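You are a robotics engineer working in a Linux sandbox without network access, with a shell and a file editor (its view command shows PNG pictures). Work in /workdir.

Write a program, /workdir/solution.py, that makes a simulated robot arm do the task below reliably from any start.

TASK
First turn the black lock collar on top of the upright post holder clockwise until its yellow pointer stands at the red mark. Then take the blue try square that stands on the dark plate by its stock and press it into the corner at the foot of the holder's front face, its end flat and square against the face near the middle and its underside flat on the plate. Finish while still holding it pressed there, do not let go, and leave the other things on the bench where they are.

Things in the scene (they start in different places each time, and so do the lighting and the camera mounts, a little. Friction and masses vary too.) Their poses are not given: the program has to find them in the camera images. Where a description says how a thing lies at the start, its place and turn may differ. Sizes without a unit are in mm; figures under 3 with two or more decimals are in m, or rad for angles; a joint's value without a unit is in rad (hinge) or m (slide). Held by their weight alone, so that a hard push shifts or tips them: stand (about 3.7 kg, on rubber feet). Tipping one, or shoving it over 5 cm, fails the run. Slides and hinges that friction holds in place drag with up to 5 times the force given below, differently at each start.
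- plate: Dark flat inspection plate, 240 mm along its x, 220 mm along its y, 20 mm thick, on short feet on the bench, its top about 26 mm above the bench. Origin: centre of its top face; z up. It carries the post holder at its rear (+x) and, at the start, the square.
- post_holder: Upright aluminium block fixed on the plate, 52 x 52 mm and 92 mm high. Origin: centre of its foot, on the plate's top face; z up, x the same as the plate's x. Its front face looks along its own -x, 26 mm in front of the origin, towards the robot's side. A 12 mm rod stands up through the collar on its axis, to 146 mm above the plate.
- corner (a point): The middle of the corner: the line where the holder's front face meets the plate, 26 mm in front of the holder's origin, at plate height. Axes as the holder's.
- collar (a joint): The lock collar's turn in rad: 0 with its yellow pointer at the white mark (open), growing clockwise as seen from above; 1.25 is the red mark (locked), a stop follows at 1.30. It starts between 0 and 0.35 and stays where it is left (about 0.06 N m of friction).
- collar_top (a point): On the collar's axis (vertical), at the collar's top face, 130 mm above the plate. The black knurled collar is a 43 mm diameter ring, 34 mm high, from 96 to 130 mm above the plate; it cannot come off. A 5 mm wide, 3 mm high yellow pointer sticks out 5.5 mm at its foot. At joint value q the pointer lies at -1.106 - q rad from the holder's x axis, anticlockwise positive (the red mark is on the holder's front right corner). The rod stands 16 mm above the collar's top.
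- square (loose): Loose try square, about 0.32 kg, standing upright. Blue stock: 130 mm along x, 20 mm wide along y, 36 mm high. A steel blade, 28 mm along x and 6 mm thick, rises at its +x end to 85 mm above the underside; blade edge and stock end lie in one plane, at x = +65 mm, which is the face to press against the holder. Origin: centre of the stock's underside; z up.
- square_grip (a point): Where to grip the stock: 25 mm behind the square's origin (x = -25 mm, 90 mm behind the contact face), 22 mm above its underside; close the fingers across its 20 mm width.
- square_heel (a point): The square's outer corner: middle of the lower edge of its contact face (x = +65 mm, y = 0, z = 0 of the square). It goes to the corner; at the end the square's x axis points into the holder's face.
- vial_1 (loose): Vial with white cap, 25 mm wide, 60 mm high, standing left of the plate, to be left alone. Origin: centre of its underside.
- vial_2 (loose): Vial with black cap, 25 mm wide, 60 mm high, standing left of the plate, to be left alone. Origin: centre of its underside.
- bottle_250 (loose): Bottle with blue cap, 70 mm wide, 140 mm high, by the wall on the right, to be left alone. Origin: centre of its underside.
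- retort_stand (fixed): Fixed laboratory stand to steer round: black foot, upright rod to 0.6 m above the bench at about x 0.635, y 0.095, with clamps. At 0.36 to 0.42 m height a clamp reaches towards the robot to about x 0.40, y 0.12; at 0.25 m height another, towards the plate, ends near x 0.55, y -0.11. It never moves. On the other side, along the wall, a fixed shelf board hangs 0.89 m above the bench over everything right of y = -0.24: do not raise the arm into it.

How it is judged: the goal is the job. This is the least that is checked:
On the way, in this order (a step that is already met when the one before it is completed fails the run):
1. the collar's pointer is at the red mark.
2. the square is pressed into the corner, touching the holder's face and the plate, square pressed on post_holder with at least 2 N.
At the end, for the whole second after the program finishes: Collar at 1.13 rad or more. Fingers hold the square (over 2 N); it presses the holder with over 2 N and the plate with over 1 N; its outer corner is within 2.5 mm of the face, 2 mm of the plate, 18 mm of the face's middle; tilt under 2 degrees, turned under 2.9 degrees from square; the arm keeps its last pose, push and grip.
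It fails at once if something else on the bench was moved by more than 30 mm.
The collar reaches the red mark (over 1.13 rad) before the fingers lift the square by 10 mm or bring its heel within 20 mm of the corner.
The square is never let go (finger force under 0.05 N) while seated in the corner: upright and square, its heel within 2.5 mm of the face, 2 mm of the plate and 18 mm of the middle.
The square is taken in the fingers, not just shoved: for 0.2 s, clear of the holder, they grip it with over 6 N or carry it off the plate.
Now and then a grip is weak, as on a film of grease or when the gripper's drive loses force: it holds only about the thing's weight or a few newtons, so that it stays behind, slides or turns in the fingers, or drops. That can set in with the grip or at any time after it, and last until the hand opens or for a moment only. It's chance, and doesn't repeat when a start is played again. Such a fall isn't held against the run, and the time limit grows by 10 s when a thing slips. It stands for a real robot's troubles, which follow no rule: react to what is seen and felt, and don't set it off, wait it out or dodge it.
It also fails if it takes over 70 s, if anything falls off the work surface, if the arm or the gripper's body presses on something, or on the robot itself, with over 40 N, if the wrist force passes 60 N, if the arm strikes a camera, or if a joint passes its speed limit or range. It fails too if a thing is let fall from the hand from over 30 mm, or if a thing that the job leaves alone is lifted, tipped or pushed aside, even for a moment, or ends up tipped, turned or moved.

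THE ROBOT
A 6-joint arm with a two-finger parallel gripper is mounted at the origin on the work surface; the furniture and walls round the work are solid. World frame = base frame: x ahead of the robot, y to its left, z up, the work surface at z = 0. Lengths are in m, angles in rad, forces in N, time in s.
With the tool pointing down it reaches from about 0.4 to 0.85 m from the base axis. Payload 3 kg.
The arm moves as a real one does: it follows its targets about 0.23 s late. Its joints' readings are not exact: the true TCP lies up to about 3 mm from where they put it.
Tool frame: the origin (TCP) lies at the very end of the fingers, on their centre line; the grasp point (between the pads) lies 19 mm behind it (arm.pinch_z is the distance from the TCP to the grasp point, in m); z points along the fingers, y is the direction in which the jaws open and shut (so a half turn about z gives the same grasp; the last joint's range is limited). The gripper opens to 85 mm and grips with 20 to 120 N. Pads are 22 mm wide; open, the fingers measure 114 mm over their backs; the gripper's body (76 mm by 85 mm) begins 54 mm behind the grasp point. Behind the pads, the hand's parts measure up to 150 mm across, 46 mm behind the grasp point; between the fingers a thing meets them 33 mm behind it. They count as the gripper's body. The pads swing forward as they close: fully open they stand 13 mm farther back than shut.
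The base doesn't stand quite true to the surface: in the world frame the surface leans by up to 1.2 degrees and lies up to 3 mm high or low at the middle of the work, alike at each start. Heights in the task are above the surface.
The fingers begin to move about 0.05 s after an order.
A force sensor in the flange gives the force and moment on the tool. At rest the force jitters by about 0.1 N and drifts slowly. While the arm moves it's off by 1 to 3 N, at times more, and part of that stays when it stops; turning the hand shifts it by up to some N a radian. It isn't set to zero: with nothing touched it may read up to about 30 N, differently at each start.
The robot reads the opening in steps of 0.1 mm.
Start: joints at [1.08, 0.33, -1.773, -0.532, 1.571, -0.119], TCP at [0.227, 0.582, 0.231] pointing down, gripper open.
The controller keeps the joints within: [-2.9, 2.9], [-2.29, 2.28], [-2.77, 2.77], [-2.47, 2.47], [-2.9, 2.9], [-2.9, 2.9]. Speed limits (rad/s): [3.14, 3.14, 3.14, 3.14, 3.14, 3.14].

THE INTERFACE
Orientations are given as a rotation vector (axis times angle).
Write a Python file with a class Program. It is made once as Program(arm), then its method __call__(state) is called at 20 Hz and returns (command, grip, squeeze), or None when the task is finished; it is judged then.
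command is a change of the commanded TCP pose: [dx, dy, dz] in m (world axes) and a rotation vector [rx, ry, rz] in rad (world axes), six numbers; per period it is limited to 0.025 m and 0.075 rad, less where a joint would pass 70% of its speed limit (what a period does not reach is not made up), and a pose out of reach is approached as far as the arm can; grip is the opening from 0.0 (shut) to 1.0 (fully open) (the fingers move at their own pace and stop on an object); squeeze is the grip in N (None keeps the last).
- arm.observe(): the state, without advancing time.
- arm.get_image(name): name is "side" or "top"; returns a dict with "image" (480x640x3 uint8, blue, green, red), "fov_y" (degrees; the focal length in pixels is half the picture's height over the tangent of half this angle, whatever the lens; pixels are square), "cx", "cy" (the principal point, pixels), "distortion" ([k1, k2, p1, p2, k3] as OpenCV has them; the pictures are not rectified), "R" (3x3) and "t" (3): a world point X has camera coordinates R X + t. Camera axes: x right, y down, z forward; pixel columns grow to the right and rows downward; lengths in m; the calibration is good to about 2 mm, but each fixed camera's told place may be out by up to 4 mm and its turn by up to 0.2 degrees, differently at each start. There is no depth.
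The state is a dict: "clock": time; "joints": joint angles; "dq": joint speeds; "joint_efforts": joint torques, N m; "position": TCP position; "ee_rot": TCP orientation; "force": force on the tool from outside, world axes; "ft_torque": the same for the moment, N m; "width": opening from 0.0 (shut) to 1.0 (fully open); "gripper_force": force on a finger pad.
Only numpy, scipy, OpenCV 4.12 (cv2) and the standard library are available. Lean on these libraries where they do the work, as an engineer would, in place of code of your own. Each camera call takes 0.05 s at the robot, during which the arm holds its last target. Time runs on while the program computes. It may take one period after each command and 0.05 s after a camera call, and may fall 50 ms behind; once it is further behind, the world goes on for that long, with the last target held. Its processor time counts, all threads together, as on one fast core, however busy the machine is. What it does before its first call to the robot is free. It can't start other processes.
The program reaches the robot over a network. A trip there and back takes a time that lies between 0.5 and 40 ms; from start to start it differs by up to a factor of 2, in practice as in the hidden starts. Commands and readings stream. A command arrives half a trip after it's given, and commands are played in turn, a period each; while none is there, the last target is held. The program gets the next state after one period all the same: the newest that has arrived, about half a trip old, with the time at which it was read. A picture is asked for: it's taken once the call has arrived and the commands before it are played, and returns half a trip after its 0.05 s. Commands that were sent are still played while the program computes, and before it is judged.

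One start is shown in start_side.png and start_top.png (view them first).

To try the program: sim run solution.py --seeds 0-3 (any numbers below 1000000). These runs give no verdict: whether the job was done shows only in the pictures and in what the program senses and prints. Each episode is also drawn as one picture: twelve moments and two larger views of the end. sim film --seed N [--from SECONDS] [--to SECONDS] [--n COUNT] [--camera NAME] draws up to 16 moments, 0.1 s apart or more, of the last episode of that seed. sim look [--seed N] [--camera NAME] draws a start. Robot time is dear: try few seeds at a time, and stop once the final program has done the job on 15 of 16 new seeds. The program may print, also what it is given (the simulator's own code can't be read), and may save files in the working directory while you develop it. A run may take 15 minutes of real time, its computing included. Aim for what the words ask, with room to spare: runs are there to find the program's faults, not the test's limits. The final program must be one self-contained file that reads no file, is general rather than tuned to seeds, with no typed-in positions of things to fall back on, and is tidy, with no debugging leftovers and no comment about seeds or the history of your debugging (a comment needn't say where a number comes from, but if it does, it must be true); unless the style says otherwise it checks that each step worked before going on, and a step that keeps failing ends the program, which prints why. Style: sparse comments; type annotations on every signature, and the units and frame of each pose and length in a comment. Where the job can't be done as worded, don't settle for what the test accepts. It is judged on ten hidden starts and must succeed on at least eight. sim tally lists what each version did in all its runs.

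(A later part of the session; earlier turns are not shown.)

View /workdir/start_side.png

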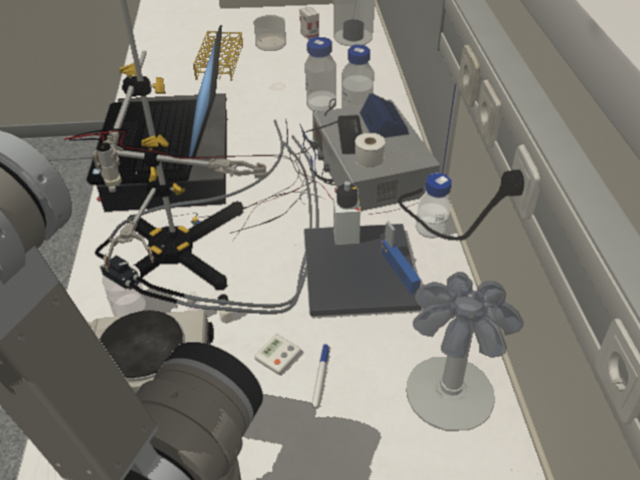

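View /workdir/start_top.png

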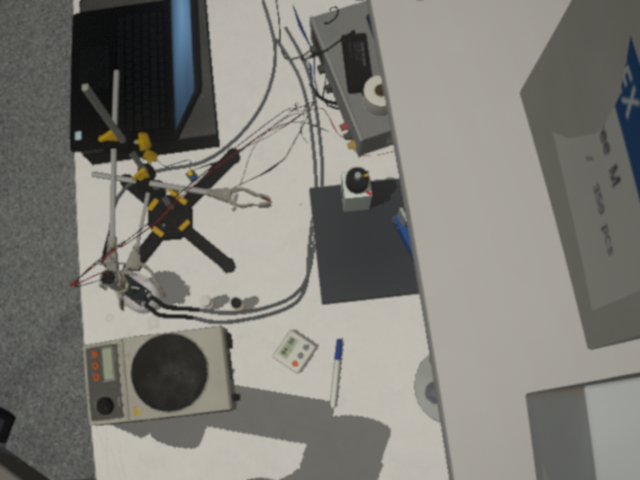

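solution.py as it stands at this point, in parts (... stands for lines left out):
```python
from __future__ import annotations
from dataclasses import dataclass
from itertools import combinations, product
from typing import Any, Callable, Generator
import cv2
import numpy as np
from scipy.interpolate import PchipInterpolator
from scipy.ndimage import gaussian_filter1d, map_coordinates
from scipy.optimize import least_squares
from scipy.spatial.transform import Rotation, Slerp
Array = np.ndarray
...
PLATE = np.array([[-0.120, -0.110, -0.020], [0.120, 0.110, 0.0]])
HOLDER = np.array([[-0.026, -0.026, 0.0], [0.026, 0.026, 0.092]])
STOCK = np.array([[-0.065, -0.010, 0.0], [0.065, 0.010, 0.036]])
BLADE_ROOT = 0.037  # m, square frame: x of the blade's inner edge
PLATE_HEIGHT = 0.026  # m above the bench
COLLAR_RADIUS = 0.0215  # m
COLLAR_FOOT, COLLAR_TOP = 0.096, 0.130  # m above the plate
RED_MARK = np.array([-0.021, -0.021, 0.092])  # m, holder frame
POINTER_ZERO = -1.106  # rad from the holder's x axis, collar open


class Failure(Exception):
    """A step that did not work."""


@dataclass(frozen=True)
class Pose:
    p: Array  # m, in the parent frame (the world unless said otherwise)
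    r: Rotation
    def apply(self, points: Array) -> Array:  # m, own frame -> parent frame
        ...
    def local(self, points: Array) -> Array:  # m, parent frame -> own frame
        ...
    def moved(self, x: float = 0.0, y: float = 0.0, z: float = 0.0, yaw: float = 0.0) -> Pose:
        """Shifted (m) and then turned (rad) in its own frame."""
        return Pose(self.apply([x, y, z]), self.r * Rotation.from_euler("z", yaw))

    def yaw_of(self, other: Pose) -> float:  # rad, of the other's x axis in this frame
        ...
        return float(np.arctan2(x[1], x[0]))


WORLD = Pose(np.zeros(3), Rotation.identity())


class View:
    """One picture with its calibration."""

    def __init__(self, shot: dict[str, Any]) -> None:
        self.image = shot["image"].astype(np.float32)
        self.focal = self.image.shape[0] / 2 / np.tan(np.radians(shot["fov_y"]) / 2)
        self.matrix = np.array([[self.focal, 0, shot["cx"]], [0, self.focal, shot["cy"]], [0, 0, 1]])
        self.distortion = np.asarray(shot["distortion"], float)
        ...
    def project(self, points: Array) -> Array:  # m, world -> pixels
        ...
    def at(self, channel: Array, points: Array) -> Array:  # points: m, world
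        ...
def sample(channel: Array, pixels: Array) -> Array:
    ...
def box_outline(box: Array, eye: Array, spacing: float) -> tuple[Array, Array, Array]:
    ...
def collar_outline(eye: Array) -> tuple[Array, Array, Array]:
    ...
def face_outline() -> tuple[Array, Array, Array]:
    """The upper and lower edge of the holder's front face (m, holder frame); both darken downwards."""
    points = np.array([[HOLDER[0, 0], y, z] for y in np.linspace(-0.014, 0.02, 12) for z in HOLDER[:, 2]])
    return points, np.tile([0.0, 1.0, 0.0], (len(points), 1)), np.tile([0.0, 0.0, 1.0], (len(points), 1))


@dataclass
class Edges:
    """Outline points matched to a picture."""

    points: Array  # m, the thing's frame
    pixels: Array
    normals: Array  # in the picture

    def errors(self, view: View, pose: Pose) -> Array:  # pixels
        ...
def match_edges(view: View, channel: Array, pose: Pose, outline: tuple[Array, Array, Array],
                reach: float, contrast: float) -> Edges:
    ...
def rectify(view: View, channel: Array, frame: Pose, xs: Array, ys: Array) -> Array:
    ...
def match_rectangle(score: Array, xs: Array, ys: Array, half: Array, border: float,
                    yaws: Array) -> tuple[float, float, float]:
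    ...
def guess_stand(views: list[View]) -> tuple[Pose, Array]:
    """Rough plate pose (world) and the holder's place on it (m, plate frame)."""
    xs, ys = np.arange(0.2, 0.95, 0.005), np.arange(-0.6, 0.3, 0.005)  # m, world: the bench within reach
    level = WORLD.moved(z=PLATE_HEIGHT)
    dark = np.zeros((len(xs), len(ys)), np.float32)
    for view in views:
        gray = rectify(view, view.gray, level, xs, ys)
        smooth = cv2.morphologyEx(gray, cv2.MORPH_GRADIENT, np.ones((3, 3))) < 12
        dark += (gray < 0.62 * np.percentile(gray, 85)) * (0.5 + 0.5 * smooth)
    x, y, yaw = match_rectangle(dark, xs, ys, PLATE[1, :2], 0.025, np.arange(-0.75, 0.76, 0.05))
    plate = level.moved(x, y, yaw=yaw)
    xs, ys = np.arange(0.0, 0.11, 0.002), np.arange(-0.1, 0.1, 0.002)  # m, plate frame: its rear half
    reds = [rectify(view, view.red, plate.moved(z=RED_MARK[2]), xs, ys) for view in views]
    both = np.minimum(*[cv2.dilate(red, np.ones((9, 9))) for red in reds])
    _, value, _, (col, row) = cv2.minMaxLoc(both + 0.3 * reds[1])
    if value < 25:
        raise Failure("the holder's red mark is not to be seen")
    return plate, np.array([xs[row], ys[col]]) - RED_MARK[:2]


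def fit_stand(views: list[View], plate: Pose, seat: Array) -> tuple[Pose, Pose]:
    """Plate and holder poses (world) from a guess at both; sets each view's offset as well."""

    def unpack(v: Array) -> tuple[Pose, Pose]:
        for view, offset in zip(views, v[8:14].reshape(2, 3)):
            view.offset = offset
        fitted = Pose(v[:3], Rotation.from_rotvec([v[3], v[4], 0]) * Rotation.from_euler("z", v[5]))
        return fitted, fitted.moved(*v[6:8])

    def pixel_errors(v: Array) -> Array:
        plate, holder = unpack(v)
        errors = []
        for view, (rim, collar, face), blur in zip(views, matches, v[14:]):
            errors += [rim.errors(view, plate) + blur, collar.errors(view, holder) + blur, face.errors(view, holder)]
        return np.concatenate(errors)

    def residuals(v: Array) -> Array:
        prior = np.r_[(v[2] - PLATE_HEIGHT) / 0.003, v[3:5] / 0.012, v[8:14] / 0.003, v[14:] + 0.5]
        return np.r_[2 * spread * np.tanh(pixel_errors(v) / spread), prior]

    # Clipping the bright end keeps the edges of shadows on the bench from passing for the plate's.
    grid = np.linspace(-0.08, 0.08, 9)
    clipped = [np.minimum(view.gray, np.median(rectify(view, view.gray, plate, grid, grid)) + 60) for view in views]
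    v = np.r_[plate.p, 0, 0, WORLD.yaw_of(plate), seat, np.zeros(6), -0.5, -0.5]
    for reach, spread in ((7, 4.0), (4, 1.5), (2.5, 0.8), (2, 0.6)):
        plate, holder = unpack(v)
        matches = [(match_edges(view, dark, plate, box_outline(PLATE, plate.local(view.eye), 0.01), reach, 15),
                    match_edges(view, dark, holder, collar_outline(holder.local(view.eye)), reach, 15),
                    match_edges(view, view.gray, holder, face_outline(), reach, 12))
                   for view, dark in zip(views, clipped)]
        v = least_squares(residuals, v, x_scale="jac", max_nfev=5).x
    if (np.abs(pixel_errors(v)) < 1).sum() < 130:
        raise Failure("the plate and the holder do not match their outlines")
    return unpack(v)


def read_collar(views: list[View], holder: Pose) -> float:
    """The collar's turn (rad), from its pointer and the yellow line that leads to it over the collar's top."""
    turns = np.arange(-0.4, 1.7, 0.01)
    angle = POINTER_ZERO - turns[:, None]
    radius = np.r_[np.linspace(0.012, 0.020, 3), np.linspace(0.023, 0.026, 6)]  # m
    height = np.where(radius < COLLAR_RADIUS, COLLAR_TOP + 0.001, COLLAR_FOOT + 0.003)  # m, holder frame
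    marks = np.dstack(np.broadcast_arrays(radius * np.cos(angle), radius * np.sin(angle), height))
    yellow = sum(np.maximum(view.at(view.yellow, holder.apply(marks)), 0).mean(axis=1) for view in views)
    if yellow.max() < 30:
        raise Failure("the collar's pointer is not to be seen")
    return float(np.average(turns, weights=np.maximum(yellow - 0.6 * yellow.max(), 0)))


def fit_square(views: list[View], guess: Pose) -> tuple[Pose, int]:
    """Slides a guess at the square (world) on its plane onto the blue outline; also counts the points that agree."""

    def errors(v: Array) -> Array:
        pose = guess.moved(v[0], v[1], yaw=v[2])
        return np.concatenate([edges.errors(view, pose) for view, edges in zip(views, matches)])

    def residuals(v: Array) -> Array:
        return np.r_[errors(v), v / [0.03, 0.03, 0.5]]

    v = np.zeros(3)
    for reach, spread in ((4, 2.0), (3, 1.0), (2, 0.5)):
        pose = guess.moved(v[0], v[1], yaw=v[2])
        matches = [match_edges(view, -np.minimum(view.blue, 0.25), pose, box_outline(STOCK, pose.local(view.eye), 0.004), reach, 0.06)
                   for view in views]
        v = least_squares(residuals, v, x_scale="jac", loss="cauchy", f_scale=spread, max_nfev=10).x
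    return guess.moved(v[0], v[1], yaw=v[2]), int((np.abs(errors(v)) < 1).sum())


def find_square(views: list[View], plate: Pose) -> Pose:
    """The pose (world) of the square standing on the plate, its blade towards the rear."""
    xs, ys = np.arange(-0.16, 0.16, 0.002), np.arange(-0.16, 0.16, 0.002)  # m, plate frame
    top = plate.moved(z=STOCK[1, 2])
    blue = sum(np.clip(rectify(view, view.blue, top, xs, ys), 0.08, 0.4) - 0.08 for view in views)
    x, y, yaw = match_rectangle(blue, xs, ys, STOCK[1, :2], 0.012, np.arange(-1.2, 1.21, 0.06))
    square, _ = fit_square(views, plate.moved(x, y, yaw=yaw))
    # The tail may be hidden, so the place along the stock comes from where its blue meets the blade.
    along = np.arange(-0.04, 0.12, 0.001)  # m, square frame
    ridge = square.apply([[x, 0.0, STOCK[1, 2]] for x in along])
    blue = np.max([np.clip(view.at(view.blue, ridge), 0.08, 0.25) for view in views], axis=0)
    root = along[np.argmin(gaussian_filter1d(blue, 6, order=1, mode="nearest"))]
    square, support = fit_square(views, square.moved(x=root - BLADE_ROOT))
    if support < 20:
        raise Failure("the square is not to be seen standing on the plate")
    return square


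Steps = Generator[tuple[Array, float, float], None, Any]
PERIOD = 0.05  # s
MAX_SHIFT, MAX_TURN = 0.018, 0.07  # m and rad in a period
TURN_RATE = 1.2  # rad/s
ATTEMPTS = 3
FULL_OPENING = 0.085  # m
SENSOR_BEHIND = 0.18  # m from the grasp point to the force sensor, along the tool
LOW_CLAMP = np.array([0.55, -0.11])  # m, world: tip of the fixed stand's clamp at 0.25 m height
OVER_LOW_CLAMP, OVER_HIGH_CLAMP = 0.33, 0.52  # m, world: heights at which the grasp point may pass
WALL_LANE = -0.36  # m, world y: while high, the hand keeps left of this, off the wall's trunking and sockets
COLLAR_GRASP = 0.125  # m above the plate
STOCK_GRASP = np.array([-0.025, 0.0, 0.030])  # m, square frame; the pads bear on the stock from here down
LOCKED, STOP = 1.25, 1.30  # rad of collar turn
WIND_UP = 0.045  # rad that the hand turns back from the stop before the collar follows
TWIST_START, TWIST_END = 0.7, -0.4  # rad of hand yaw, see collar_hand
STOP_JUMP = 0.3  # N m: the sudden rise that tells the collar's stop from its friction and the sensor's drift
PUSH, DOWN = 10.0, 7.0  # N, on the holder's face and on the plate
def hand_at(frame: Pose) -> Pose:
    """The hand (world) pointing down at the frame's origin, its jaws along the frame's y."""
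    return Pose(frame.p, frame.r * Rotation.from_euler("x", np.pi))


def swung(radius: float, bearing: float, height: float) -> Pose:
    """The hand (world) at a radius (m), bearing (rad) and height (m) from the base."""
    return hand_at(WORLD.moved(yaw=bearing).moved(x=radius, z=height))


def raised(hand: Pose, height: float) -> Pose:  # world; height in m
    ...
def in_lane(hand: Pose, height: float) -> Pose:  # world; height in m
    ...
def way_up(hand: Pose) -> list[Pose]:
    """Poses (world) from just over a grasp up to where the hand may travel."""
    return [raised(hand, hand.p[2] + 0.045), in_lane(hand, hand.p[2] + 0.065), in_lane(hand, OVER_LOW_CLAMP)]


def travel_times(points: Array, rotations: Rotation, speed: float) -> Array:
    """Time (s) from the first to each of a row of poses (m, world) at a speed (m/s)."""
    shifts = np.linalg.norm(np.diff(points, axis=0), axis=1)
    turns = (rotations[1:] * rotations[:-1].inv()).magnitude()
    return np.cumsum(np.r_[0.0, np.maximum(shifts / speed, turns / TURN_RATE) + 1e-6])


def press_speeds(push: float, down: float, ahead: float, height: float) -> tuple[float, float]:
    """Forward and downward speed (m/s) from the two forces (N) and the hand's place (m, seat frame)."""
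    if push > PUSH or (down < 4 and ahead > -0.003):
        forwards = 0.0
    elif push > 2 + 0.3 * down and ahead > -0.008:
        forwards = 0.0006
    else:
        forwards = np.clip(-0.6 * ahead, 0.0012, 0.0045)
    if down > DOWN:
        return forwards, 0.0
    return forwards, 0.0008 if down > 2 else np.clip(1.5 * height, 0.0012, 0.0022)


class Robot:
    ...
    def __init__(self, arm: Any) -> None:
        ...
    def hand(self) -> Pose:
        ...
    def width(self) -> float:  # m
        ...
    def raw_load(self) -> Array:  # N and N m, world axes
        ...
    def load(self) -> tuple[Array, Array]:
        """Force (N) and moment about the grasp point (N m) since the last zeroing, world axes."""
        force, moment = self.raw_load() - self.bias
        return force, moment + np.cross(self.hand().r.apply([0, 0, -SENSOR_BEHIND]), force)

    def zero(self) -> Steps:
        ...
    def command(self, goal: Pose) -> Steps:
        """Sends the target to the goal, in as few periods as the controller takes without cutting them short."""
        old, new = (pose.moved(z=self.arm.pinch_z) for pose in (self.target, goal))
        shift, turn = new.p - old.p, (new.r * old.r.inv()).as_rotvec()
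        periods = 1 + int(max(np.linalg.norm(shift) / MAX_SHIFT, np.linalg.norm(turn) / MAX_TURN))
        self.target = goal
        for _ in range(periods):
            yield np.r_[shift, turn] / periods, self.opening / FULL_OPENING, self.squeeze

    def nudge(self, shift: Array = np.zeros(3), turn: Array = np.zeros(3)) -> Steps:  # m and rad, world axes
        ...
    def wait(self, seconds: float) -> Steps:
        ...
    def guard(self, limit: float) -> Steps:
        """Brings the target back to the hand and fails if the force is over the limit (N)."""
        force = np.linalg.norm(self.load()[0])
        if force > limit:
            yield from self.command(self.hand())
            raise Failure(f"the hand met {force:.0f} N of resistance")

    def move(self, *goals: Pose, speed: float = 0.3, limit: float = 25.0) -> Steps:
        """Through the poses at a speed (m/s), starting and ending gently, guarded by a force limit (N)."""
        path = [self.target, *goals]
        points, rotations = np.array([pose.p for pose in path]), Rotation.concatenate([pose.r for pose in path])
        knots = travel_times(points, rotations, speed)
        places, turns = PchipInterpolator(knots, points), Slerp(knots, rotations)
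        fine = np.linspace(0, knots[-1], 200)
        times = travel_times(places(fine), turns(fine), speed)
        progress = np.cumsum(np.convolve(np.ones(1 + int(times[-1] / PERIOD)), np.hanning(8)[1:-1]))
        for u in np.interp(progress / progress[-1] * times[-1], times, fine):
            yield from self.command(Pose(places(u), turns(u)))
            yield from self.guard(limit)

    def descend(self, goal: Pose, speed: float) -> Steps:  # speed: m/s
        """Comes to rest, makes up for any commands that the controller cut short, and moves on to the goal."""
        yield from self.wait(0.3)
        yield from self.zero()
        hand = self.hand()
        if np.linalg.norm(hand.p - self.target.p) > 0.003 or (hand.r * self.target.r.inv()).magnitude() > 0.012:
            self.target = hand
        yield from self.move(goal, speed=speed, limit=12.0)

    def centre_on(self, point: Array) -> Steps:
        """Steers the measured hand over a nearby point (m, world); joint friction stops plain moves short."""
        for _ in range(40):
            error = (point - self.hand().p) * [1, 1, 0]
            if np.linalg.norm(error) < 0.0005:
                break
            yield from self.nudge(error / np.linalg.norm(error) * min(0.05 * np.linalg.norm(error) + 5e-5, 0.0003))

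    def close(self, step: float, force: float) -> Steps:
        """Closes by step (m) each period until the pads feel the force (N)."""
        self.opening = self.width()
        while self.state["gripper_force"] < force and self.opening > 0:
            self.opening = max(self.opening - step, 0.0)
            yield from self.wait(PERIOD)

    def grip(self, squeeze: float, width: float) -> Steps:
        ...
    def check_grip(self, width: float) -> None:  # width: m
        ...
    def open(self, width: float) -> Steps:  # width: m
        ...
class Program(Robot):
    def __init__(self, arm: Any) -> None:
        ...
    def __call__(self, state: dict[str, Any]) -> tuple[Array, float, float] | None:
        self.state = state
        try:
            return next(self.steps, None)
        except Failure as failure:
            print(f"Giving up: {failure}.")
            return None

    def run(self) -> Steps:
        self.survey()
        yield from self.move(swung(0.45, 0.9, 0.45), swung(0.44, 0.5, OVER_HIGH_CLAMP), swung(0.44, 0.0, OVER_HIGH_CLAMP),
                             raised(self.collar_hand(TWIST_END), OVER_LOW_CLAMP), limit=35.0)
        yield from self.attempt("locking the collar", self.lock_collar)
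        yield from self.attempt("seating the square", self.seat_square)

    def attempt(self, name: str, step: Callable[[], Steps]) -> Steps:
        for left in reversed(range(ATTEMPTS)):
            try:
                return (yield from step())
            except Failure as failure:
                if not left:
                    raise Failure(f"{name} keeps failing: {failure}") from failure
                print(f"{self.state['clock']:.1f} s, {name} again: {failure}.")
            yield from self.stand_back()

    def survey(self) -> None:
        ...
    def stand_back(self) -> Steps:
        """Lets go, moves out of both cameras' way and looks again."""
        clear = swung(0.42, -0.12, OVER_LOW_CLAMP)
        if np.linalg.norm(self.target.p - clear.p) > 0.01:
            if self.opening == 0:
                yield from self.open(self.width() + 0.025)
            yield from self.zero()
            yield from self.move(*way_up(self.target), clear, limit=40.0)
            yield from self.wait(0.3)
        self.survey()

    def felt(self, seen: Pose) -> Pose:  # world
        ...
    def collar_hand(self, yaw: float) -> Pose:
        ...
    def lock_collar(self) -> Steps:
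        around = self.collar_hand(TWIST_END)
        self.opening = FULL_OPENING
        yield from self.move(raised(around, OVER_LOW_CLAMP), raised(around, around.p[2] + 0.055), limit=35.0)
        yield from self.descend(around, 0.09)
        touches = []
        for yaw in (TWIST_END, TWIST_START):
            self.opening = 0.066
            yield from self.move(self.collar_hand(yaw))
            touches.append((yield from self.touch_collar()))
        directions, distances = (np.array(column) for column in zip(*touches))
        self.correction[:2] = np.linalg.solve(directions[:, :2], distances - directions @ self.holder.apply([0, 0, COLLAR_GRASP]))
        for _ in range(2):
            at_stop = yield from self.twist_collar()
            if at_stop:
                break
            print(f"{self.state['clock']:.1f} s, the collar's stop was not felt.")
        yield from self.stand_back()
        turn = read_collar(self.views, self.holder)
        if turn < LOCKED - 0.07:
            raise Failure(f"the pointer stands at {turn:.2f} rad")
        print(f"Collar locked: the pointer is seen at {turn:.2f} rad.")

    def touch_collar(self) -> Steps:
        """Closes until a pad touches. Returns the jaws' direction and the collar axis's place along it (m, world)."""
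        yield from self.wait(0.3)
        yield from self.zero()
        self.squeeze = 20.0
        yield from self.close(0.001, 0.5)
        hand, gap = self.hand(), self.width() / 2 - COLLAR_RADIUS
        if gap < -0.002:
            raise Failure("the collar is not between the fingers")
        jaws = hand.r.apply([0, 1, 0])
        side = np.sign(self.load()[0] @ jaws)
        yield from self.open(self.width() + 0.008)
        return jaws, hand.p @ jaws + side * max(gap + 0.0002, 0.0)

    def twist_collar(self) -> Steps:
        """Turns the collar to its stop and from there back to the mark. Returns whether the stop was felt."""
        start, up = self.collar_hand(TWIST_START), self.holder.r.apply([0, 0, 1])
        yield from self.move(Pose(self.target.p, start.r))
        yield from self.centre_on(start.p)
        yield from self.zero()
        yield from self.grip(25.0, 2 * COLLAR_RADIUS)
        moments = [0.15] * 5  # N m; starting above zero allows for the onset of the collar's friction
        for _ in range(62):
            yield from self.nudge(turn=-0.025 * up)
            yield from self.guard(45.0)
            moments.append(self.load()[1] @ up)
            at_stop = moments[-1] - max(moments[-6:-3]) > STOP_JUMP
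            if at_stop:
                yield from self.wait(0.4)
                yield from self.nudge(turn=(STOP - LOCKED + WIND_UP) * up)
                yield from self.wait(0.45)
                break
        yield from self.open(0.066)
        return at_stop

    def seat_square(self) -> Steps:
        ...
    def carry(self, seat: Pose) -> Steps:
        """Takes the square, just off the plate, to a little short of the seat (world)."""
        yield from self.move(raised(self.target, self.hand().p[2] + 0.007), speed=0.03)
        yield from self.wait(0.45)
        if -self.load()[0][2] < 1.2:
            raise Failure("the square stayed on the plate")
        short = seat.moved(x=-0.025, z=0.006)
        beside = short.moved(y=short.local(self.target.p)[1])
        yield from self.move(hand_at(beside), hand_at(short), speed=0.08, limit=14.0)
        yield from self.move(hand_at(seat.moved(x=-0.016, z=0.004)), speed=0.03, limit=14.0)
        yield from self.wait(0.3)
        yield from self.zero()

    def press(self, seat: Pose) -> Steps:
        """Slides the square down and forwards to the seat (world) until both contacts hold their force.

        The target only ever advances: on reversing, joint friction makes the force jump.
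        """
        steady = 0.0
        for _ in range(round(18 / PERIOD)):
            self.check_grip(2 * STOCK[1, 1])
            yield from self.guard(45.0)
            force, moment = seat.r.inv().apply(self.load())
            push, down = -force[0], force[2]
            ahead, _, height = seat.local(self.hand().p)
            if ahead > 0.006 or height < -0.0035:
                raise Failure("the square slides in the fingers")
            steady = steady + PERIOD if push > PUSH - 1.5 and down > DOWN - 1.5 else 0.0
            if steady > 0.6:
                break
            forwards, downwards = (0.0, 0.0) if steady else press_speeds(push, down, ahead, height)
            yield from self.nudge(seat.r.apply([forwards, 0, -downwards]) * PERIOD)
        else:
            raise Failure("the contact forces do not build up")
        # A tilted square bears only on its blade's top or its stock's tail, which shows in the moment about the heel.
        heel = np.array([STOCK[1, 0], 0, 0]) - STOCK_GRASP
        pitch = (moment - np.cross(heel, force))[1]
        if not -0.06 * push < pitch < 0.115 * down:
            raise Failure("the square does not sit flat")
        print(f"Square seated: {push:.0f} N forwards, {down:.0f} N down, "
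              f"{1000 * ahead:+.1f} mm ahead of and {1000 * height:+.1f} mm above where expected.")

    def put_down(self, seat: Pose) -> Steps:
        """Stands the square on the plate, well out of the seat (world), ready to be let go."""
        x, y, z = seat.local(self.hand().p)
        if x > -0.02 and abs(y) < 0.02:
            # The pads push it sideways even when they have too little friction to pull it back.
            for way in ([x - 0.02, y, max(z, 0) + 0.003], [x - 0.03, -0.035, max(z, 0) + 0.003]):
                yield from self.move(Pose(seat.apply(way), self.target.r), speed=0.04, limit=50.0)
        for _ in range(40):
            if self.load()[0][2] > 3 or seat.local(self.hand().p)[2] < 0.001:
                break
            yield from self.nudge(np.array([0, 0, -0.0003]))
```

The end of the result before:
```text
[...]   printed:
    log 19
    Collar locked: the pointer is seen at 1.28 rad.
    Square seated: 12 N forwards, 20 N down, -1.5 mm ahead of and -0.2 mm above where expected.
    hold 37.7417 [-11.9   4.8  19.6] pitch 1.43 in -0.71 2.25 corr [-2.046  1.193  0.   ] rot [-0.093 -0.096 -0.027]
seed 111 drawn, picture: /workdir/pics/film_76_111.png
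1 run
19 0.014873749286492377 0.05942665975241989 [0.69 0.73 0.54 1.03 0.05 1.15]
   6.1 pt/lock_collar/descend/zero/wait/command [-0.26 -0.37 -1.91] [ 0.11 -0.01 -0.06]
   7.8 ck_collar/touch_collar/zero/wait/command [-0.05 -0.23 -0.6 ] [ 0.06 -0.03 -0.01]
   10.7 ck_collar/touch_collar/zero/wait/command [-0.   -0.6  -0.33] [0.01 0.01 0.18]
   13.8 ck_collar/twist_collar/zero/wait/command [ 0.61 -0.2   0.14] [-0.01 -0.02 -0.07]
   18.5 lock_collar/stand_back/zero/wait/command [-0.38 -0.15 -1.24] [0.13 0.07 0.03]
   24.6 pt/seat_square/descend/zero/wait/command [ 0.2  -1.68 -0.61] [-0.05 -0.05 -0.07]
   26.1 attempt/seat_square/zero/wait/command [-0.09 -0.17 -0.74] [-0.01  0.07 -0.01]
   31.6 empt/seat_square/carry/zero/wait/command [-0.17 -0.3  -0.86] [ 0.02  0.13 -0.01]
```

```bash
cd /workdir; cat > solution.py <<'E'
"""Locks the post holder's collar, then presses the try square into the corner at the holder's foot."""
from __future__ import annotations

from dataclasses import dataclass
from itertools import combinations, product
from typing import Any, Callable, Generator

import cv2
import numpy as np
from scipy.interpolate import PchipInterpolator
from scipy.ndimage import gaussian_filter1d, map_coordinates
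from scipy.optimize import least_squares
from scipy.spatial.transform import Rotation, Slerp

Array = np.ndarray
Outline = tuple[Array, Array, Array]  # points (m), tangents and outward directions, in the thing's own frame
Command = tuple[Array, float, float]
Steps = Generator[Command, None, Any]

# Boxes as (low corner, high corner): m, in the thing's own frame.
PLATE = np.array([[-0.120, -0.110, -0.020], [0.120, 0.110, 0.0]])
HOLDER = np.array([[-0.026, -0.026, 0.0], [0.026, 0.026, 0.092]])
STOCK = np.array([[-0.065, -0.010, 0.0], [0.065, 0.010, 0.036]])
BLADE_ROOT = 0.037  # m, square frame: x of the blade's inner edge
PLATE_HEIGHT = 0.026  # m above the bench
COLLAR_RADIUS = 0.0215  # m
COLLAR_FOOT, COLLAR_TOP = 0.096, 0.130  # m, holder frame z
RED_MARK = np.array([-0.021, -0.021, 0.092])  # m, holder frame
POINTER_ZERO = -1.106  # rad from the holder's x axis, collar open
LOCKED, STOP = 1.25, 1.30  # rad of collar turn

PERIOD = 0.05  # s
MAX_SHIFT, MAX_TURN = 0.018, 0.07  # m and rad in a period
TURN_RATE = 1.2  # rad/s
FULL_OPENING = 0.085  # m
SENSOR_BEHIND = 0.18  # m from the grasp point to the force sensor, along the tool

LOW_CLAMP = np.array([0.55, -0.11])  # m, world: tip of the fixed stand's clamp at 0.25 m height
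OVER_LOW_CLAMP, OVER_HIGH_CLAMP = 0.33, 0.52  # m, world z at which the grasp point may pass
WALL_LANE = -0.36  # m, world y: while high, the hand keeps left of this, off the wall's sockets

ATTEMPTS = 3
COLLAR_GRASP = 0.125  # m, holder frame z
STOCK_GRASP = np.array([-0.025, 0.0, 0.030])  # m, square frame; high enough to keep the fingertips off the plate
TWIST_START, TWIST_END = 0.7, -0.4  # rad of hand yaw, see collar_hand
STOP_MOMENT, STOP_JUMP = 0.45, 0.3  # N m: the level and the sudden rise that tell the stop from friction and drift
WIND_UP = 0.045  # rad that the hand turns back from the stop before the collar follows
PUSH, DOWN = 10.0, 7.0  # N, on the holder's face and on the plate


class Failure(Exception):
    """A step that did not work."""


@dataclass(frozen=True)
class Pose:
    p: Array  # m, world
    r: Rotation

    def apply(self, points: Array) -> Array:  # m, own frame -> world
        return np.asarray(points) @ self.r.as_matrix().T + self.p

    def local(self, points: Array) -> Array:  # m, world -> own frame
        return (np.asarray(points) - self.p) @ self.r.as_matrix()

    def moved(self, x: float = 0.0, y: float = 0.0, z: float = 0.0, yaw: float = 0.0) -> Pose:
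        """Shifted (m) and then turned (rad) in its own frame."""
        return Pose(self.apply([x, y, z]), self.r * Rotation.from_euler("z", yaw))

    def heading(self) -> float:  # rad, of the x axis, world
        x, y, _ = self.r.apply([1.0, 0.0, 0.0])
        return float(np.arctan2(y, x))


WORLD = Pose(np.zeros(3), Rotation.identity())


class View:
    """One picture with its calibration."""

    def __init__(self, shot: dict[str, Any]) -> None:
        image = shot["image"].astype(np.float32)
        focal = image.shape[0] / 2 / np.tan(np.radians(shot["fov_y"]) / 2)
        self.matrix = np.array([[focal, 0, shot["cx"]], [0, focal, shot["cy"]], [0, 0, 1]])
        self.distortion = np.asarray(shot["distortion"], float)
        self.R, self.t = np.asarray(shot["R"], float), np.asarray(shot["t"], float)
        self.eye = -self.R.T @ self.t  # m, world
        self.offset = np.zeros(3)  # m, world: where this camera sees a thing, less where it is
        self.gray = cv2.cvtColor(image, cv2.COLOR_BGR2GRAY)
        coarse = self.gray[::4, ::4]
        white = np.median(image[::4, ::4][coarse >= np.percentile(coarse, 70)], axis=0)
        b, g, r = cv2.split(image * (white.mean() / white).astype(np.float32))
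        self.red = r - np.maximum(g, b)
        self.yellow = np.minimum(r, g) - b
        self.blue = (b - r) / (b + r + 20)

    def project(self, points: Array) -> Array:  # m, world -> pixels
        flat = np.reshape(points, (-1, 1, 3)) + self.offset
        pixels = cv2.projectPoints(flat, cv2.Rodrigues(self.R)[0], self.t, self.matrix, self.distortion)[0]
        return pixels.reshape(np.shape(points)[:-1] + (2,))

    def at(self, channel: Array, points: Array) -> Array:  # points: m, world
        return sample(channel, self.project(points))


@dataclass
class Edges:
    """Outline points matched to a picture."""

    points: Array  # m, the thing's own frame
    pixels: Array
    normals: Array  # in the picture

    def errors(self, view: View, pose: Pose) -> Array:  # pose: world; errors in pixels
        if not len(self.points):
            return np.zeros(0)
        return np.sum((view.project(pose.apply(self.points)) - self.pixels) * self.normals, axis=1)


def sample(channel: Array, pixels: Array) -> Array:
    return map_coordinates(channel, [pixels[..., 1], pixels[..., 0]], order=1, mode="nearest")


def box_outline(box: Array, eye: Array, spacing: float) -> Outline:
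    """A box's silhouette as seen from eye, a point every spacing (all m, box frame)."""
    rows = []
    for (i, j), (a, b) in product(combinations(range(3), 2), product((0, 1), (0, 1))):
        facing = [(eye[axis] - box[side, axis]) * (2 * side - 1) > 0 for axis, side in ((i, a), (j, b))]
        if facing[0] == facing[1]:
            continue
        k = 3 - i - j
        outward = np.eye(3)[i] * (2 * a - 1) + np.eye(3)[j] * (2 * b - 1)
        count = max(2, int((box[1, k] - box[0, k]) / spacing))
        for along in np.linspace(box[0, k] + 0.004, box[1, k] - 0.004, count):
            point = np.zeros(3)
            point[[i, j, k]] = box[a, i], box[b, j], along
            rows.append((point, np.eye(3)[k], outward))
    return tuple(np.array(column) for column in zip(*rows))


def collar_outline(eye: Array) -> Outline:
    """The collar's upper far rim and lower near rim as seen from eye (m, holder frame)."""
    angle = np.linspace(0, 2 * np.pi, 40, endpoint=False)
    radial = np.column_stack([np.cos(angle), np.sin(angle), np.zeros_like(angle)])
    points = COLLAR_RADIUS * radial
    points[:, 2] = np.where(radial @ eye > 0, COLLAR_FOOT, COLLAR_TOP)
    return points, np.cross([0, 0, 1], radial), radial


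def face_outline() -> Outline:
    """The upper and lower edge of the holder's front face (m, holder frame); both brighten upwards."""
    points = np.array([[HOLDER[0, 0], y, z] for y in np.linspace(-0.014, 0.02, 12) for z in HOLDER[:, 2]])
    return points, np.tile([0.0, 1.0, 0.0], (len(points), 1)), np.tile([0.0, 0.0, 1.0], (len(points), 1))


def match_edges(view: View, channel: Array, pose: Pose, outline: Outline, reach: float, contrast: float) -> Edges:
    """Finds, within reach (pixels) of the outline at pose (world), where the channel rises most steeply outwards."""
    points, tangents, outward = outline
    pixels = view.project(pose.apply(points))
    normals = (view.project(pose.apply(points + 0.001 * tangents)) - pixels)[:, ::-1] * [1, -1]
    out = view.project(pose.apply(points + 0.001 * outward)) - pixels
    normals *= (np.sign(np.sum(normals * out, axis=1)) / np.linalg.norm(normals, axis=1))[:, None]
    steps = np.arange(-reach - 1, reach + 1.01, 0.25)
    profile = sample(channel, pixels[:, None] + steps[:, None] * normals[:, None])
    rise = profile[:, 8:] - profile[:, :-8]
    peak, best = rise.max(axis=1), rise.argmax(axis=1)
    near = np.abs(np.arange(rise.shape[1]) - best[:, None]) <= 4
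    weight = np.maximum(rise - 0.7 * peak[:, None], 0) * near + 1e-9
    shift = weight @ steps[4:-4] / weight.sum(axis=1)
    good = (peak > contrast) & (best > 0) & (best < rise.shape[1] - 1)
    return Edges(points[good], (pixels + shift[:, None] * normals)[good], normals[good])


def rectify(view: View, channel: Array, frame: Pose, xs: Array, ys: Array) -> Array:
    """The channel on a grid (m) in the xy plane of a frame (world); rows follow x."""
    x, y = np.meshgrid(xs, ys, indexing="ij")
    return view.at(channel, frame.apply(np.dstack([x, y, np.zeros_like(x)])))


def match_rectangle(score: Array, xs: Array, ys: Array, half: Array, border: float,
                    yaws: Array) -> tuple[float, float, float]:
    """Centre and yaw (rad) of the rectangle that stands out most from its border; lengths in m, the grid's frame."""
    cell = xs[1] - xs[0]
    size = int(np.linalg.norm(half + border) / cell) + 1
    u, v = np.mgrid[-size:size + 1, -size:size + 1] * cell
    found = []
    for yaw in yaws:
        outside = np.maximum(np.abs(u * np.cos(yaw) + v * np.sin(yaw)) - half[0],
                             np.abs(v * np.cos(yaw) - u * np.sin(yaw)) - half[1])
        inner, ring = outside < 0, (outside > 0) & (outside < border)
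        kernel = (inner / inner.sum() - ring / ring.sum()).astype(np.float32)
        _, value, _, (col, row) = cv2.minMaxLoc(cv2.filter2D(score, -1, kernel, borderType=cv2.BORDER_CONSTANT))
        found.append((value, xs[row], ys[col], yaw))
    return max(found)[1:]


def guess_stand(views: list[View]) -> tuple[Pose, Array]:
    """Rough plate pose (world) and the holder's place on it (m, plate frame)."""
    xs, ys = np.arange(0.2, 0.95, 0.005), np.arange(-0.6, 0.3, 0.005)  # m, world: the bench ahead
    level = WORLD.moved(z=PLATE_HEIGHT)
    dark = np.zeros((len(xs), len(ys)), np.float32)
    for view in views:
        gray = rectify(view, view.gray, level, xs, ys)
        smooth = cv2.morphologyEx(gray, cv2.MORPH_GRADIENT, np.ones((3, 3))) < 12
        dark += (gray < 0.62 * np.percentile(gray, 85)) * (0.5 + 0.5 * smooth)
    x, y, yaw = match_rectangle(dark, xs, ys, PLATE[1, :2], 0.025, np.arange(-0.75, 0.76, 0.05))
    plate = level.moved(x, y, yaw=yaw)
    xs, ys = np.arange(0.0, 0.11, 0.002), np.arange(-0.1, 0.1, 0.002)  # m, plate frame: its rear half
    side, top = (rectify(view, view.red, plate.moved(z=RED_MARK[2]), xs, ys) for view in views)
    both = np.minimum(cv2.dilate(side, np.ones((9, 9))), cv2.dilate(top, np.ones((9, 9))))
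    _, value, _, (col, row) = cv2.minMaxLoc(both + 0.3 * top)
    if value < 25:
        raise Failure("the holder's red mark is not to be seen")
    return plate, np.array([xs[row], ys[col]]) - RED_MARK[:2]


def fit_stand(views: list[View], plate: Pose, place: Array) -> tuple[Pose, Pose]:
    """Plate and holder poses (world) from a guess as guess_stand gives it; sets each view's offset as well."""

    def unpack(v: Array) -> tuple[Pose, Pose]:
        for view, offset in zip(views, v[8:14].reshape(2, 3)):
            view.offset = offset
        fitted = Pose(v[:3], Rotation.from_rotvec([v[3], v[4], 0]) * Rotation.from_euler("z", v[5]))
        return fitted, fitted.moved(*v[6:8])

    def errors(v: Array) -> Array:
        plate, holder = unpack(v)
        parts = []
        for view, (rim, collar, face), blur in zip(views, matches, v[14:]):
            parts += [rim.errors(view, plate) + blur, collar.errors(view, holder) + blur, face.errors(view, holder)]
        return np.concatenate(parts)

    def residuals(v: Array) -> Array:
        prior = np.r_[(v[2] - PLATE_HEIGHT) / 0.003, v[3:5] / 0.012, v[8:14] / 0.003, v[14:] + 0.5]
        return np.r_[2 * spread * np.tanh(errors(v) / spread), prior]

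    # Clipping the bright end keeps the edges of shadows on the bench from passing for the plate's.
    grid = np.linspace(-0.08, 0.08, 9)  # m, plate frame
    clipped = [np.minimum(view.gray, np.median(rectify(view, view.gray, plate, grid, grid)) + 60) for view in views]
    # Plate position, tilt and yaw; holder's place; the views' offsets; their edge shifts from clipping (pixels).
    v = np.r_[plate.p, 0, 0, plate.heading(), place, np.zeros(6), -0.5, -0.5]
    for reach, spread in ((7, 4.0), (4, 1.5), (2.5, 0.8), (2, 0.6)):
        plate, holder = unpack(v)
        matches = [(match_edges(view, dark, plate, box_outline(PLATE, plate.local(view.eye), 0.01), reach, 15),
                    match_edges(view, dark, holder, collar_outline(holder.local(view.eye)), reach, 15),
                    match_edges(view, view.gray, holder, face_outline(), reach, 12))
                   for view, dark in zip(views, clipped)]
        v = least_squares(residuals, v, x_scale="jac", max_nfev=5).x
    if np.sum(np.abs(errors(v)) < 1) < 130:
        raise Failure("the plate and the holder do not match their outlines")
    return unpack(v)


def read_collar(views: list[View], holder: Pose) -> float:  # holder: world
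    """The collar's turn (rad), from its pointer and the yellow line that leads to it over the collar's top."""
    turns = np.arange(-0.4, 1.7, 0.01)
    angle = POINTER_ZERO - turns[:, None]
    radius = np.r_[np.linspace(0.012, 0.020, 3), np.linspace(0.023, 0.026, 6)]  # m, holder frame
    height = np.where(radius < COLLAR_RADIUS, COLLAR_TOP + 0.001, COLLAR_FOOT + 0.003)  # m, holder frame
    marks = np.dstack(np.broadcast_arrays(radius * np.cos(angle), radius * np.sin(angle), height))
    yellow = sum(np.maximum(view.at(view.yellow, holder.apply(marks)), 0).mean(axis=1) for view in views)
    if yellow.max() < 30:
        raise Failure("the collar's pointer is not to be seen")
    return float(np.average(turns, weights=np.maximum(yellow - 0.6 * yellow.max(), 0)))


def fit_square(views: list[View], guess: Pose) -> tuple[Pose, int]:
    """Slides a guess at the square (world) on its plane onto the blue outline; also counts the points that agree."""

    def errors(v: Array) -> Array:
        pose = guess.moved(v[0], v[1], yaw=v[2])
        return np.concatenate([edges.errors(view, pose) for view, edges in zip(views, matches)])

    def residuals(v: Array) -> Array:
        return np.r_[errors(v), v / [0.03, 0.03, 0.5]]

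    v = np.zeros(3)
    for reach, spread in ((4, 2.0), (3, 1.0), (2, 0.5)):
        pose = guess.moved(v[0], v[1], yaw=v[2])
        matches = [match_edges(view, -np.minimum(view.blue, 0.25), pose,
                               box_outline(STOCK, pose.local(view.eye), 0.004), reach, 0.06) for view in views]
        v = least_squares(residuals, v, x_scale="jac", loss="cauchy", f_scale=spread, max_nfev=10).x
    return guess.moved(v[0], v[1], yaw=v[2]), int(np.sum(np.abs(errors(v)) < 1))


def find_square(views: list[View], plate: Pose) -> Pose:
    """The pose of the square standing on the plate (both world), its blade towards the rear."""
    grid = np.arange(-0.16, 0.16, 0.002)  # m, plate frame
    top = plate.moved(z=STOCK[1, 2])
    blue = sum(np.clip(rectify(view, view.blue, top, grid, grid), 0.08, 0.4) - 0.08 for view in views)
    x, y, yaw = match_rectangle(blue, grid, grid, STOCK[1, :2], 0.012, np.arange(-1.2, 1.21, 0.06))
    square, _ = fit_square(views, plate.moved(x, y, yaw=yaw))
    # The tail may be hidden, so the place along the stock comes from where its blue meets the blade.
    along = np.arange(-0.04, 0.12, 0.001)  # m, square frame
    ridge = square.apply([[x, 0.0, STOCK[1, 2]] for x in along])
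    blue = np.max([np.clip(view.at(view.blue, ridge), 0.08, 0.25) for view in views], axis=0)
    root = along[np.argmin(gaussian_filter1d(blue, 6, order=1, mode="nearest"))]
    square, support = fit_square(views, square.moved(x=root - BLADE_ROOT))
    if support < 20:
        raise Failure("the square is not to be seen standing on the plate")
    return square


def hand_at(frame: Pose) -> Pose:
    """The hand (world) pointing down at the frame's origin, its jaws along the frame's y."""
    return Pose(frame.p, frame.r * Rotation.from_euler("x", np.pi))


def swung(radius: float, bearing: float, height: float) -> Pose:
    """The hand (world) at a radius (m), bearing (rad) and height (m) from the base."""
    return hand_at(WORLD.moved(yaw=bearing).moved(x=radius, z=height))


def raised(hand: Pose, height: float) -> Pose:  # world; height in m
    return Pose(np.r_[hand.p[:2], height], hand.r)


def way_up(hand: Pose) -> list[Pose]:
    """Poses (world) from just over a grasp up to where the hand may travel."""
    x, y, z = hand.p
    lane = Pose(np.array([x, max(y, WALL_LANE), z]), hand.r)
    return [raised(hand, z + 0.045), raised(lane, z + 0.065), raised(lane, OVER_LOW_CLAMP)]


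def travel_times(points: Array, rotations: Rotation, speed: float) -> Array:
    """Time (s) from the first to each of a row of poses (m, world) at a speed (m/s)."""
    shifts = np.linalg.norm(np.diff(points, axis=0), axis=1)
    turns = (rotations[1:] * rotations[:-1].inv()).magnitude()
    return np.cumsum(np.r_[0.0, np.maximum(shifts / speed, turns / TURN_RATE) + 1e-6])


def press_speeds(push: float, down: float, ahead: float, height: float) -> tuple[float, float]:
    """Forward and downward speed (m/s) from the two forces (N) and the hand's place (m, seat frame)."""
    if push > PUSH or (down < 4 and ahead > -0.003):
        forwards = 0.0
    elif push > 2 + 0.3 * down and ahead > -0.008:
        forwards = 0.0006
    else:
        forwards = np.clip(-0.6 * ahead, 0.0012, 0.0045)
    if down > DOWN:
        return forwards, 0.0
    return forwards, 0.0008 if down > 2 else np.clip(1.5 * height, 0.0012, 0.0022)


class Robot:
    """Motion and touch. Poses are the hand's: the grasp point with the tool's axes, in m, world frame."""

    def __init__(self, arm: Any) -> None:
        self.arm = arm
        self.state = arm.observe()
        self.target = self.hand()
        self.opening, self.squeeze = FULL_OPENING, 20.0  # m, N
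        self.bias = self.raw_load()

    def hand(self) -> Pose:
        tcp = Pose(np.array(self.state["position"]), Rotation.from_rotvec(self.state["ee_rot"]))
        return tcp.moved(z=-self.arm.pinch_z)

    def width(self) -> float:  # m
        return self.state["width"] * FULL_OPENING

    def raw_load(self) -> Array:  # N and N m, world axes
        return np.array([self.state["force"], self.state["ft_torque"]])

    def load(self) -> tuple[Array, Array]:
        """Force (N) and moment about the grasp point (N m) since the last zeroing, world axes."""
        force, moment = self.raw_load() - self.bias
        return force, moment + np.cross(self.hand().r.apply([0, 0, -SENSOR_BEHIND]), force)

    def command(self, goal: Pose) -> Steps:
        """Sends the target to the goal, in as few periods as the controller takes without cutting them short."""
        old, new = (pose.moved(z=self.arm.pinch_z) for pose in (self.target, goal))
        shift, turn = new.p - old.p, (new.r * old.r.inv()).as_rotvec()
        periods = 1 + int(max(np.linalg.norm(shift) / MAX_SHIFT, np.linalg.norm(turn) / MAX_TURN))
        self.target = goal
        for _ in range(periods):
            yield np.r_[shift, turn] / periods, self.opening / FULL_OPENING, self.squeeze

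    def shift(self, step: Array) -> Steps:  # m, world axes
        yield from self.command(Pose(self.target.p + step, self.target.r))

    def wait(self, seconds: float) -> Steps:
        for _ in range(round(seconds / PERIOD)):
            yield from self.command(self.target)

    def zero(self, rest: float = 0.0) -> Steps:
        """Zeroes the force sensor after resting (s)."""
        yield from self.wait(rest)
        readings = []
        for _ in range(4):
            yield from self.wait(PERIOD)
            readings.append(self.raw_load())
        self.bias = np.mean(readings, axis=0)

    def guard(self, limit: float) -> Steps:
        """Brings the target back to the hand and fails if the force is over the limit (N)."""
        force = np.linalg.norm(self.load()[0])
        if force > limit:
            yield from self.command(self.hand())
            raise Failure(f"the hand met {force:.0f} N of resistance")

    def move(self, *goals: Pose, speed: float = 0.3, limit: float = 30.0) -> Steps:
        """Through the poses at a speed (m/s), starting and ending gently, guarded by a force limit (N)."""
        path = [self.target, *goals]
        points, rotations = np.array([pose.p for pose in path]), Rotation.concatenate([pose.r for pose in path])
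        knots = travel_times(points, rotations, speed)
        places, turns = PchipInterpolator(knots, points), Slerp(knots, rotations)
        fine = np.linspace(0, knots[-1], 200)
        times = travel_times(places(fine), turns(fine), speed)
        progress = np.cumsum(np.convolve(np.ones(1 + int(times[-1] / PERIOD)), np.hanning(8)[1:-1]))
        for u in np.interp(progress / progress[-1] * times[-1], times, fine).clip(max=knots[-1]):
            yield from self.command(Pose(places(u), turns(u)))
            yield from self.guard(limit)

    def descend(self, goal: Pose, speed: float) -> Steps:  # speed: m/s
        """Comes to rest, makes up for any commands that the controller cut short, and moves on to the goal."""
        yield from self.zero(rest=0.3)
        hand = self.hand()
        if np.linalg.norm(hand.p - self.target.p) > 0.003 or (hand.r * self.target.r.inv()).magnitude() > 0.012:
            self.target = hand
        yield from self.move(goal, speed=speed, limit=12.0)

    def centre_on(self, point: Array) -> Steps:
        """Steers the measured hand over a nearby point (m, world); joint friction stops plain moves short."""
        for _ in range(40):
            error = (point - self.hand().p) * [1, 1, 0]
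            distance = np.linalg.norm(error)
            if distance < 0.0005:
                break
            yield from self.shift(error / distance * min(0.05 * distance + 0.00005, 0.0003))

    def close(self, step: float, force: float) -> Steps:
        """Closes by step (m) each period until the pads feel the force (N)."""
        self.opening = self.width()
        while self.state["gripper_force"] < force and self.opening > 0:
            self.opening = max(self.opening - step, 0.0)
            yield from self.wait(PERIOD)

    def grip(self, squeeze: float) -> Steps:  # squeeze: N
        self.squeeze = squeeze
        yield from self.close(0.0015, 1.0)
        self.opening = 0.0
        yield from self.wait(0.3)

    def open(self, width: float) -> Steps:  # width: m
        self.opening = width
        yield from self.wait(0.15 + abs(width - self.width()) / 0.14)


class Program(Robot):
    def __init__(self, arm: Any) -> None:
        super().__init__(arm)
        self.views = self.look()
        self.plate = self.holder = WORLD  # world, as last seen; set by run
        self.correction = np.zeros(3)  # m, world: where the hand feels things, less where they are seen
        self.steps = self.run()

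    def __call__(self, state: dict[str, Any]) -> Command | None:
        self.state = state
        try:
            return next(self.steps, None)
        except Failure as failure:
            print(f"Giving up: {failure}.")
            return None

    def run(self) -> Steps:
        self.plate, self.holder = fit_stand(self.views, *guess_stand(self.views))
        yield from self.move(swung(0.45, 0.9, 0.45), swung(0.44, 0.5, OVER_HIGH_CLAMP),
                             swung(0.44, 0.0, OVER_HIGH_CLAMP), raised(self.collar_hand(TWIST_END), OVER_LOW_CLAMP))
        yield from self.attempt("locking the collar", self.lock_collar)
        yield from self.attempt("seating the square", self.seat_square)

    def attempt(self, name: str, step: Callable[[], Steps]) -> Steps:
        for left in reversed(range(ATTEMPTS)):
            try:
                return (yield from step())
            except Failure as failure:
                if not left:
                    raise Failure(f"{name} keeps failing: {failure}") from failure
                print(f"At {self.state['clock']:.0f} s {failure}; {name} again.")
            yield from self.stand_back()

    def look(self) -> list[View]:
        return [View(self.arm.get_image(name)) for name in ("side", "top")]

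    def stand_back(self) -> Steps:
        """Lets go, moves out of both cameras' way and looks again."""
        clear = swung(0.42, -0.12, OVER_LOW_CLAMP)
        if np.linalg.norm(self.target.p - clear.p) > 0.01:
            if self.opening == 0:
                yield from self.open(self.width() + 0.025)
            yield from self.zero()
            yield from self.move(*way_up(self.target), clear, limit=40.0)
            yield from self.wait(0.3)
        self.views = self.look()
        self.plate, self.holder = fit_stand(self.views, self.plate, self.plate.local(self.holder.p)[:2])

    def felt(self, seen: Pose) -> Pose:  # world
        return Pose(seen.p + self.correction, seen.r)

    def collar_hand(self, yaw: float) -> Pose:
        """The hand (world) round the collar, turned by yaw (rad) from where its narrow side faces the low clamp."""
        x, y = self.holder.p[:2] - LOW_CLAMP
        axis = self.felt(self.holder).moved(z=COLLAR_GRASP, yaw=np.arctan2(y, x) - self.holder.heading() + yaw)
        return hand_at(axis)

    def lock_collar(self) -> Steps:
        around = self.collar_hand(TWIST_END)
        self.opening = FULL_OPENING
        yield from self.move(raised(around, OVER_LOW_CLAMP), raised(around, around.p[2] + 0.055))
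        yield from self.descend(around, 0.09)
        touches = []
        for yaw in (TWIST_END, TWIST_START):
            self.opening = 0.066
            yield from self.move(self.collar_hand(yaw))
            touches.append((yield from self.touch_collar()))
        directions, places = (np.array(column) for column in zip(*touches))
        seen = self.holder.apply([0, 0, COLLAR_GRASP])
        self.correction[:2] = np.linalg.solve(directions[:, :2], places - directions @ seen)
        for _ in range(2):
            if (yield from self.twist_collar()):
                break
            print(f"At {self.state['clock']:.0f} s the collar's stop was not felt.")
        yield from self.stand_back()
        turn = read_collar(self.views, self.holder)
        if turn < LOCKED - 0.07:
            raise Failure(f"the pointer stands at {turn:.2f} rad")
        print(f"Collar locked: the pointer is seen at {turn:.2f} rad.")

    def touch_collar(self) -> Steps:
        """Closes until a pad touches. Returns the jaws' direction and the collar axis's place along it (m, world)."""
        yield from self.zero(rest=0.3)
        self.squeeze = 20.0
        yield from self.close(0.001, 0.5)
        hand, gap = self.hand(), self.width() / 2 - COLLAR_RADIUS
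        if gap < -0.002:
            raise Failure("the collar is not between the fingers")
        yield from self.wait(PERIOD)
        jaws = hand.r.apply([0, 1, 0])
        side = np.sign(self.load()[0] @ jaws)
        yield from self.open(self.width() + 0.009)
        return jaws, hand.p @ jaws + side * max(gap + 0.0002, 0.0)

    def twist_collar(self) -> Steps:
        """Turns the collar to its stop and from there back to the mark. Returns whether the stop was felt."""
        start, up = self.collar_hand(TWIST_START), self.holder.r.apply([0, 0, 1])
        yield from self.move(Pose(self.target.p, start.r))
        yield from self.centre_on(start.p)
        yield from self.zero()
        yield from self.grip(25.0)
        step, moments, at_stop = 0.025, [0.0] * 5, False  # rad, N m
        for _ in range(round((STOP + 0.25) / step)):
            yield from self.command(self.target.moved(yaw=step))
            yield from self.guard(45.0)
            moments.append(self.load()[1] @ up)
            at_stop = moments[-1] > max(STOP_MOMENT, max(moments[-6:-3]) + STOP_JUMP)
            if at_stop:
                yield from self.wait(0.4)
                yield from self.command(self.target.moved(yaw=LOCKED - STOP - WIND_UP))
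                yield from self.wait(0.45)
                break
        yield from self.open(0.066)
        return at_stop

    def seat_square(self) -> Steps:
        square = self.felt(find_square(self.views, self.plate))
        grasp = hand_at(square.moved(*STOCK_GRASP))
        self.opening = 0.048
        yield from self.move(*reversed(way_up(grasp)))
        yield from self.descend(grasp, 0.06)
        yield from self.zero(rest=0.3)
        yield from self.grip(30.0)
        self.check_grip()
        # The seat (world) is where the grasp point will be once the square, as it is held, sits in the corner.
        x, _, z = square.local(self.hand().p)
        seat = self.felt(self.holder).moved(x=HOLDER[0, 0] - STOCK[1, 0] + x, z=z)
        try:
            yield from self.carry(seat)
            yield from self.press(seat)
        except Failure:
            yield from self.put_down(seat)
            raise

    def check_grip(self) -> None:
        force = self.state["gripper_force"]
        if abs(self.width() - 2 * STOCK[1, 1]) > 0.003 or force < 0.4 * self.squeeze:
            raise Failure(f"the fingers hold only {force:.0f} N at {1000 * self.width():.0f} mm")

    def carry(self, seat: Pose) -> Steps:
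        """Takes the square, just off the plate, to a little short of the seat (world)."""
        yield from self.move(raised(self.target, self.hand().p[2] + 0.007), speed=0.04)
        yield from self.wait(0.4)
        if -self.load()[0][2] < 1.2:
            raise Failure("the square stayed on the plate")
        short = seat.moved(x=-0.025, z=0.006)
        beside = short.moved(y=short.local(self.target.p)[1])
        yield from self.move(hand_at(beside), hand_at(short), speed=0.08, limit=14.0)
        yield from self.move(hand_at(seat.moved(x=-0.016, z=0.004)), speed=0.03, limit=14.0)
        yield from self.zero(rest=0.3)

    def press(self, seat: Pose) -> Steps:
        """Slides the square down and forwards to the seat (world) until both contacts hold their force.

        The target only ever advances: on reversing, joint friction makes the force jump.
        """
        steady = 0.0  # s
        for _ in range(round(18 / PERIOD)):
            self.check_grip()
            yield from self.guard(45.0)
            force, moment = seat.r.inv().apply(self.load())
            push, down = -force[0], force[2]
            ahead, _, height = seat.local(self.hand().p)
            if ahead > 0.006 or height < -0.0035:
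                raise Failure("the square slides in the fingers")
            steady = steady + PERIOD if push > PUSH - 1.5 and down > DOWN - 1.5 else 0.0
            if steady > 0.6:
                break
            forwards, downwards = (0.0, 0.0) if steady else press_speeds(push, down, ahead, height)
            yield from self.shift(seat.r.apply([forwards, 0, -downwards]) * PERIOD)
        else:
            raise Failure("the contact forces do not build up")
        # A tilted square bears on its blade's top or its stock's tail, which shows in the moment about the heel.
        heel = np.array([STOCK[1, 0], 0, 0]) - STOCK_GRASP  # m, seat frame
        if not -0.06 * push < (moment - np.cross(heel, force))[1] < 0.115 * down:
            raise Failure("the square does not sit flat")
        print(f"Square seated: {push:.0f} N forwards, {down:.0f} N down, "
              f"{1000 * ahead:+.1f} mm ahead of and {1000 * height:+.1f} mm above where expected.")

    def put_down(self, seat: Pose) -> Steps:
        """Stands the square on the plate, well out of the seat (world), ready to be let go."""
        x, y, z = seat.local(self.hand().p)
        if abs(y) < 0.02:
            # The pads push it sideways even when they have too little friction to pull it back.
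            back = seat.moved(x=x - 0.02, y=y, z=max(z, 0) + 0.003)
            yield from self.move(hand_at(back), hand_at(back.moved(x=-0.005, y=-0.035)), speed=0.05, limit=50.0)
        for _ in range(40):
            if self.load()[0][2] > 3 or seat.local(self.hand().p)[2] < 0.001:
                break
            yield from self.shift(np.array([0, 0, -0.0003]))
E
awk 'length>120' solution.py; python3 -m pyflakes solution.py 2>&1 | head -3
sed -i 's/s.owner.state\[.clock.\] if hasattr/s.owner.state["clock"] if hasattr/' log_tail.py
(cat solution.py; echo "FAULTS=[('carry',0.0,99,20.2)]"; cat fault.py log_tail.py) > devf.py; sim run devf.py --seeds 4-4
(cat solution.py; echo "FAULTS=[('twist_collar/command',0.8,0.5,43.6),('carry',1.0,99,20.13)]"; cat fault.py log_tail.py) > devf.py; sim run devf.py --seeds 5-5
```

```text
seed 4: ran (50.58 s, 1.67 s of it while the program computed)
  peaks (forces smoothed over 0.04 s; joint_speed as a share of its limit): {'wrist_N': 21.17, 'joint_speed': 0.37}
  printed:
    log 20
    Collar locked: the pointer is seen at 1.26 rad.
    At 29 s the square stayed on the plate; seating the square again.
    fault ends 28.7917
    Square seated: 14 N forwards, 19 N down, +0.9 mm ahead of and +0.1 mm above where expected.
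    hold 49.2667 [-14.1   0.7  19.2] pitch 1.19 in -0.85 2.21 corr [ 0.997 -1.617  0.   ] rot [-0.031 -0.132 -0.002]
seed 4 drawn, picture: /workdir/pics/film_77_4.png
1 run
seed 5: ran (65.61 s, 1.54 s of it while the program computed)
  peaks (forces smoothed over 0.04 s; joint_speed as a share of its limit): {'wrist_N': 23.61, 'joint_speed': 0.38}
  printed:
    log 21
    fault ends 15.65
    At 18 s the collar's stop was not felt.
    Collar locked: the pointer is seen at 1.24 rad.
    At 43 s the square slides in the fingers; seating the square again.
    fault ends 43.4417
    Square seated: 14 N forwards, 21 N down, +3.0 mm ahead of and +0.2 mm above where expected.
    hold 64.2833 [-13.5   2.4  20.7] pitch 1.49 in -0.81 2.38 corr [ 1.931 -2.619  0.   ] rot [-0.117 -0.115  0.001]
seed 5 drawn, picture: /workdir/pics/film_78_5.png
1 run
```

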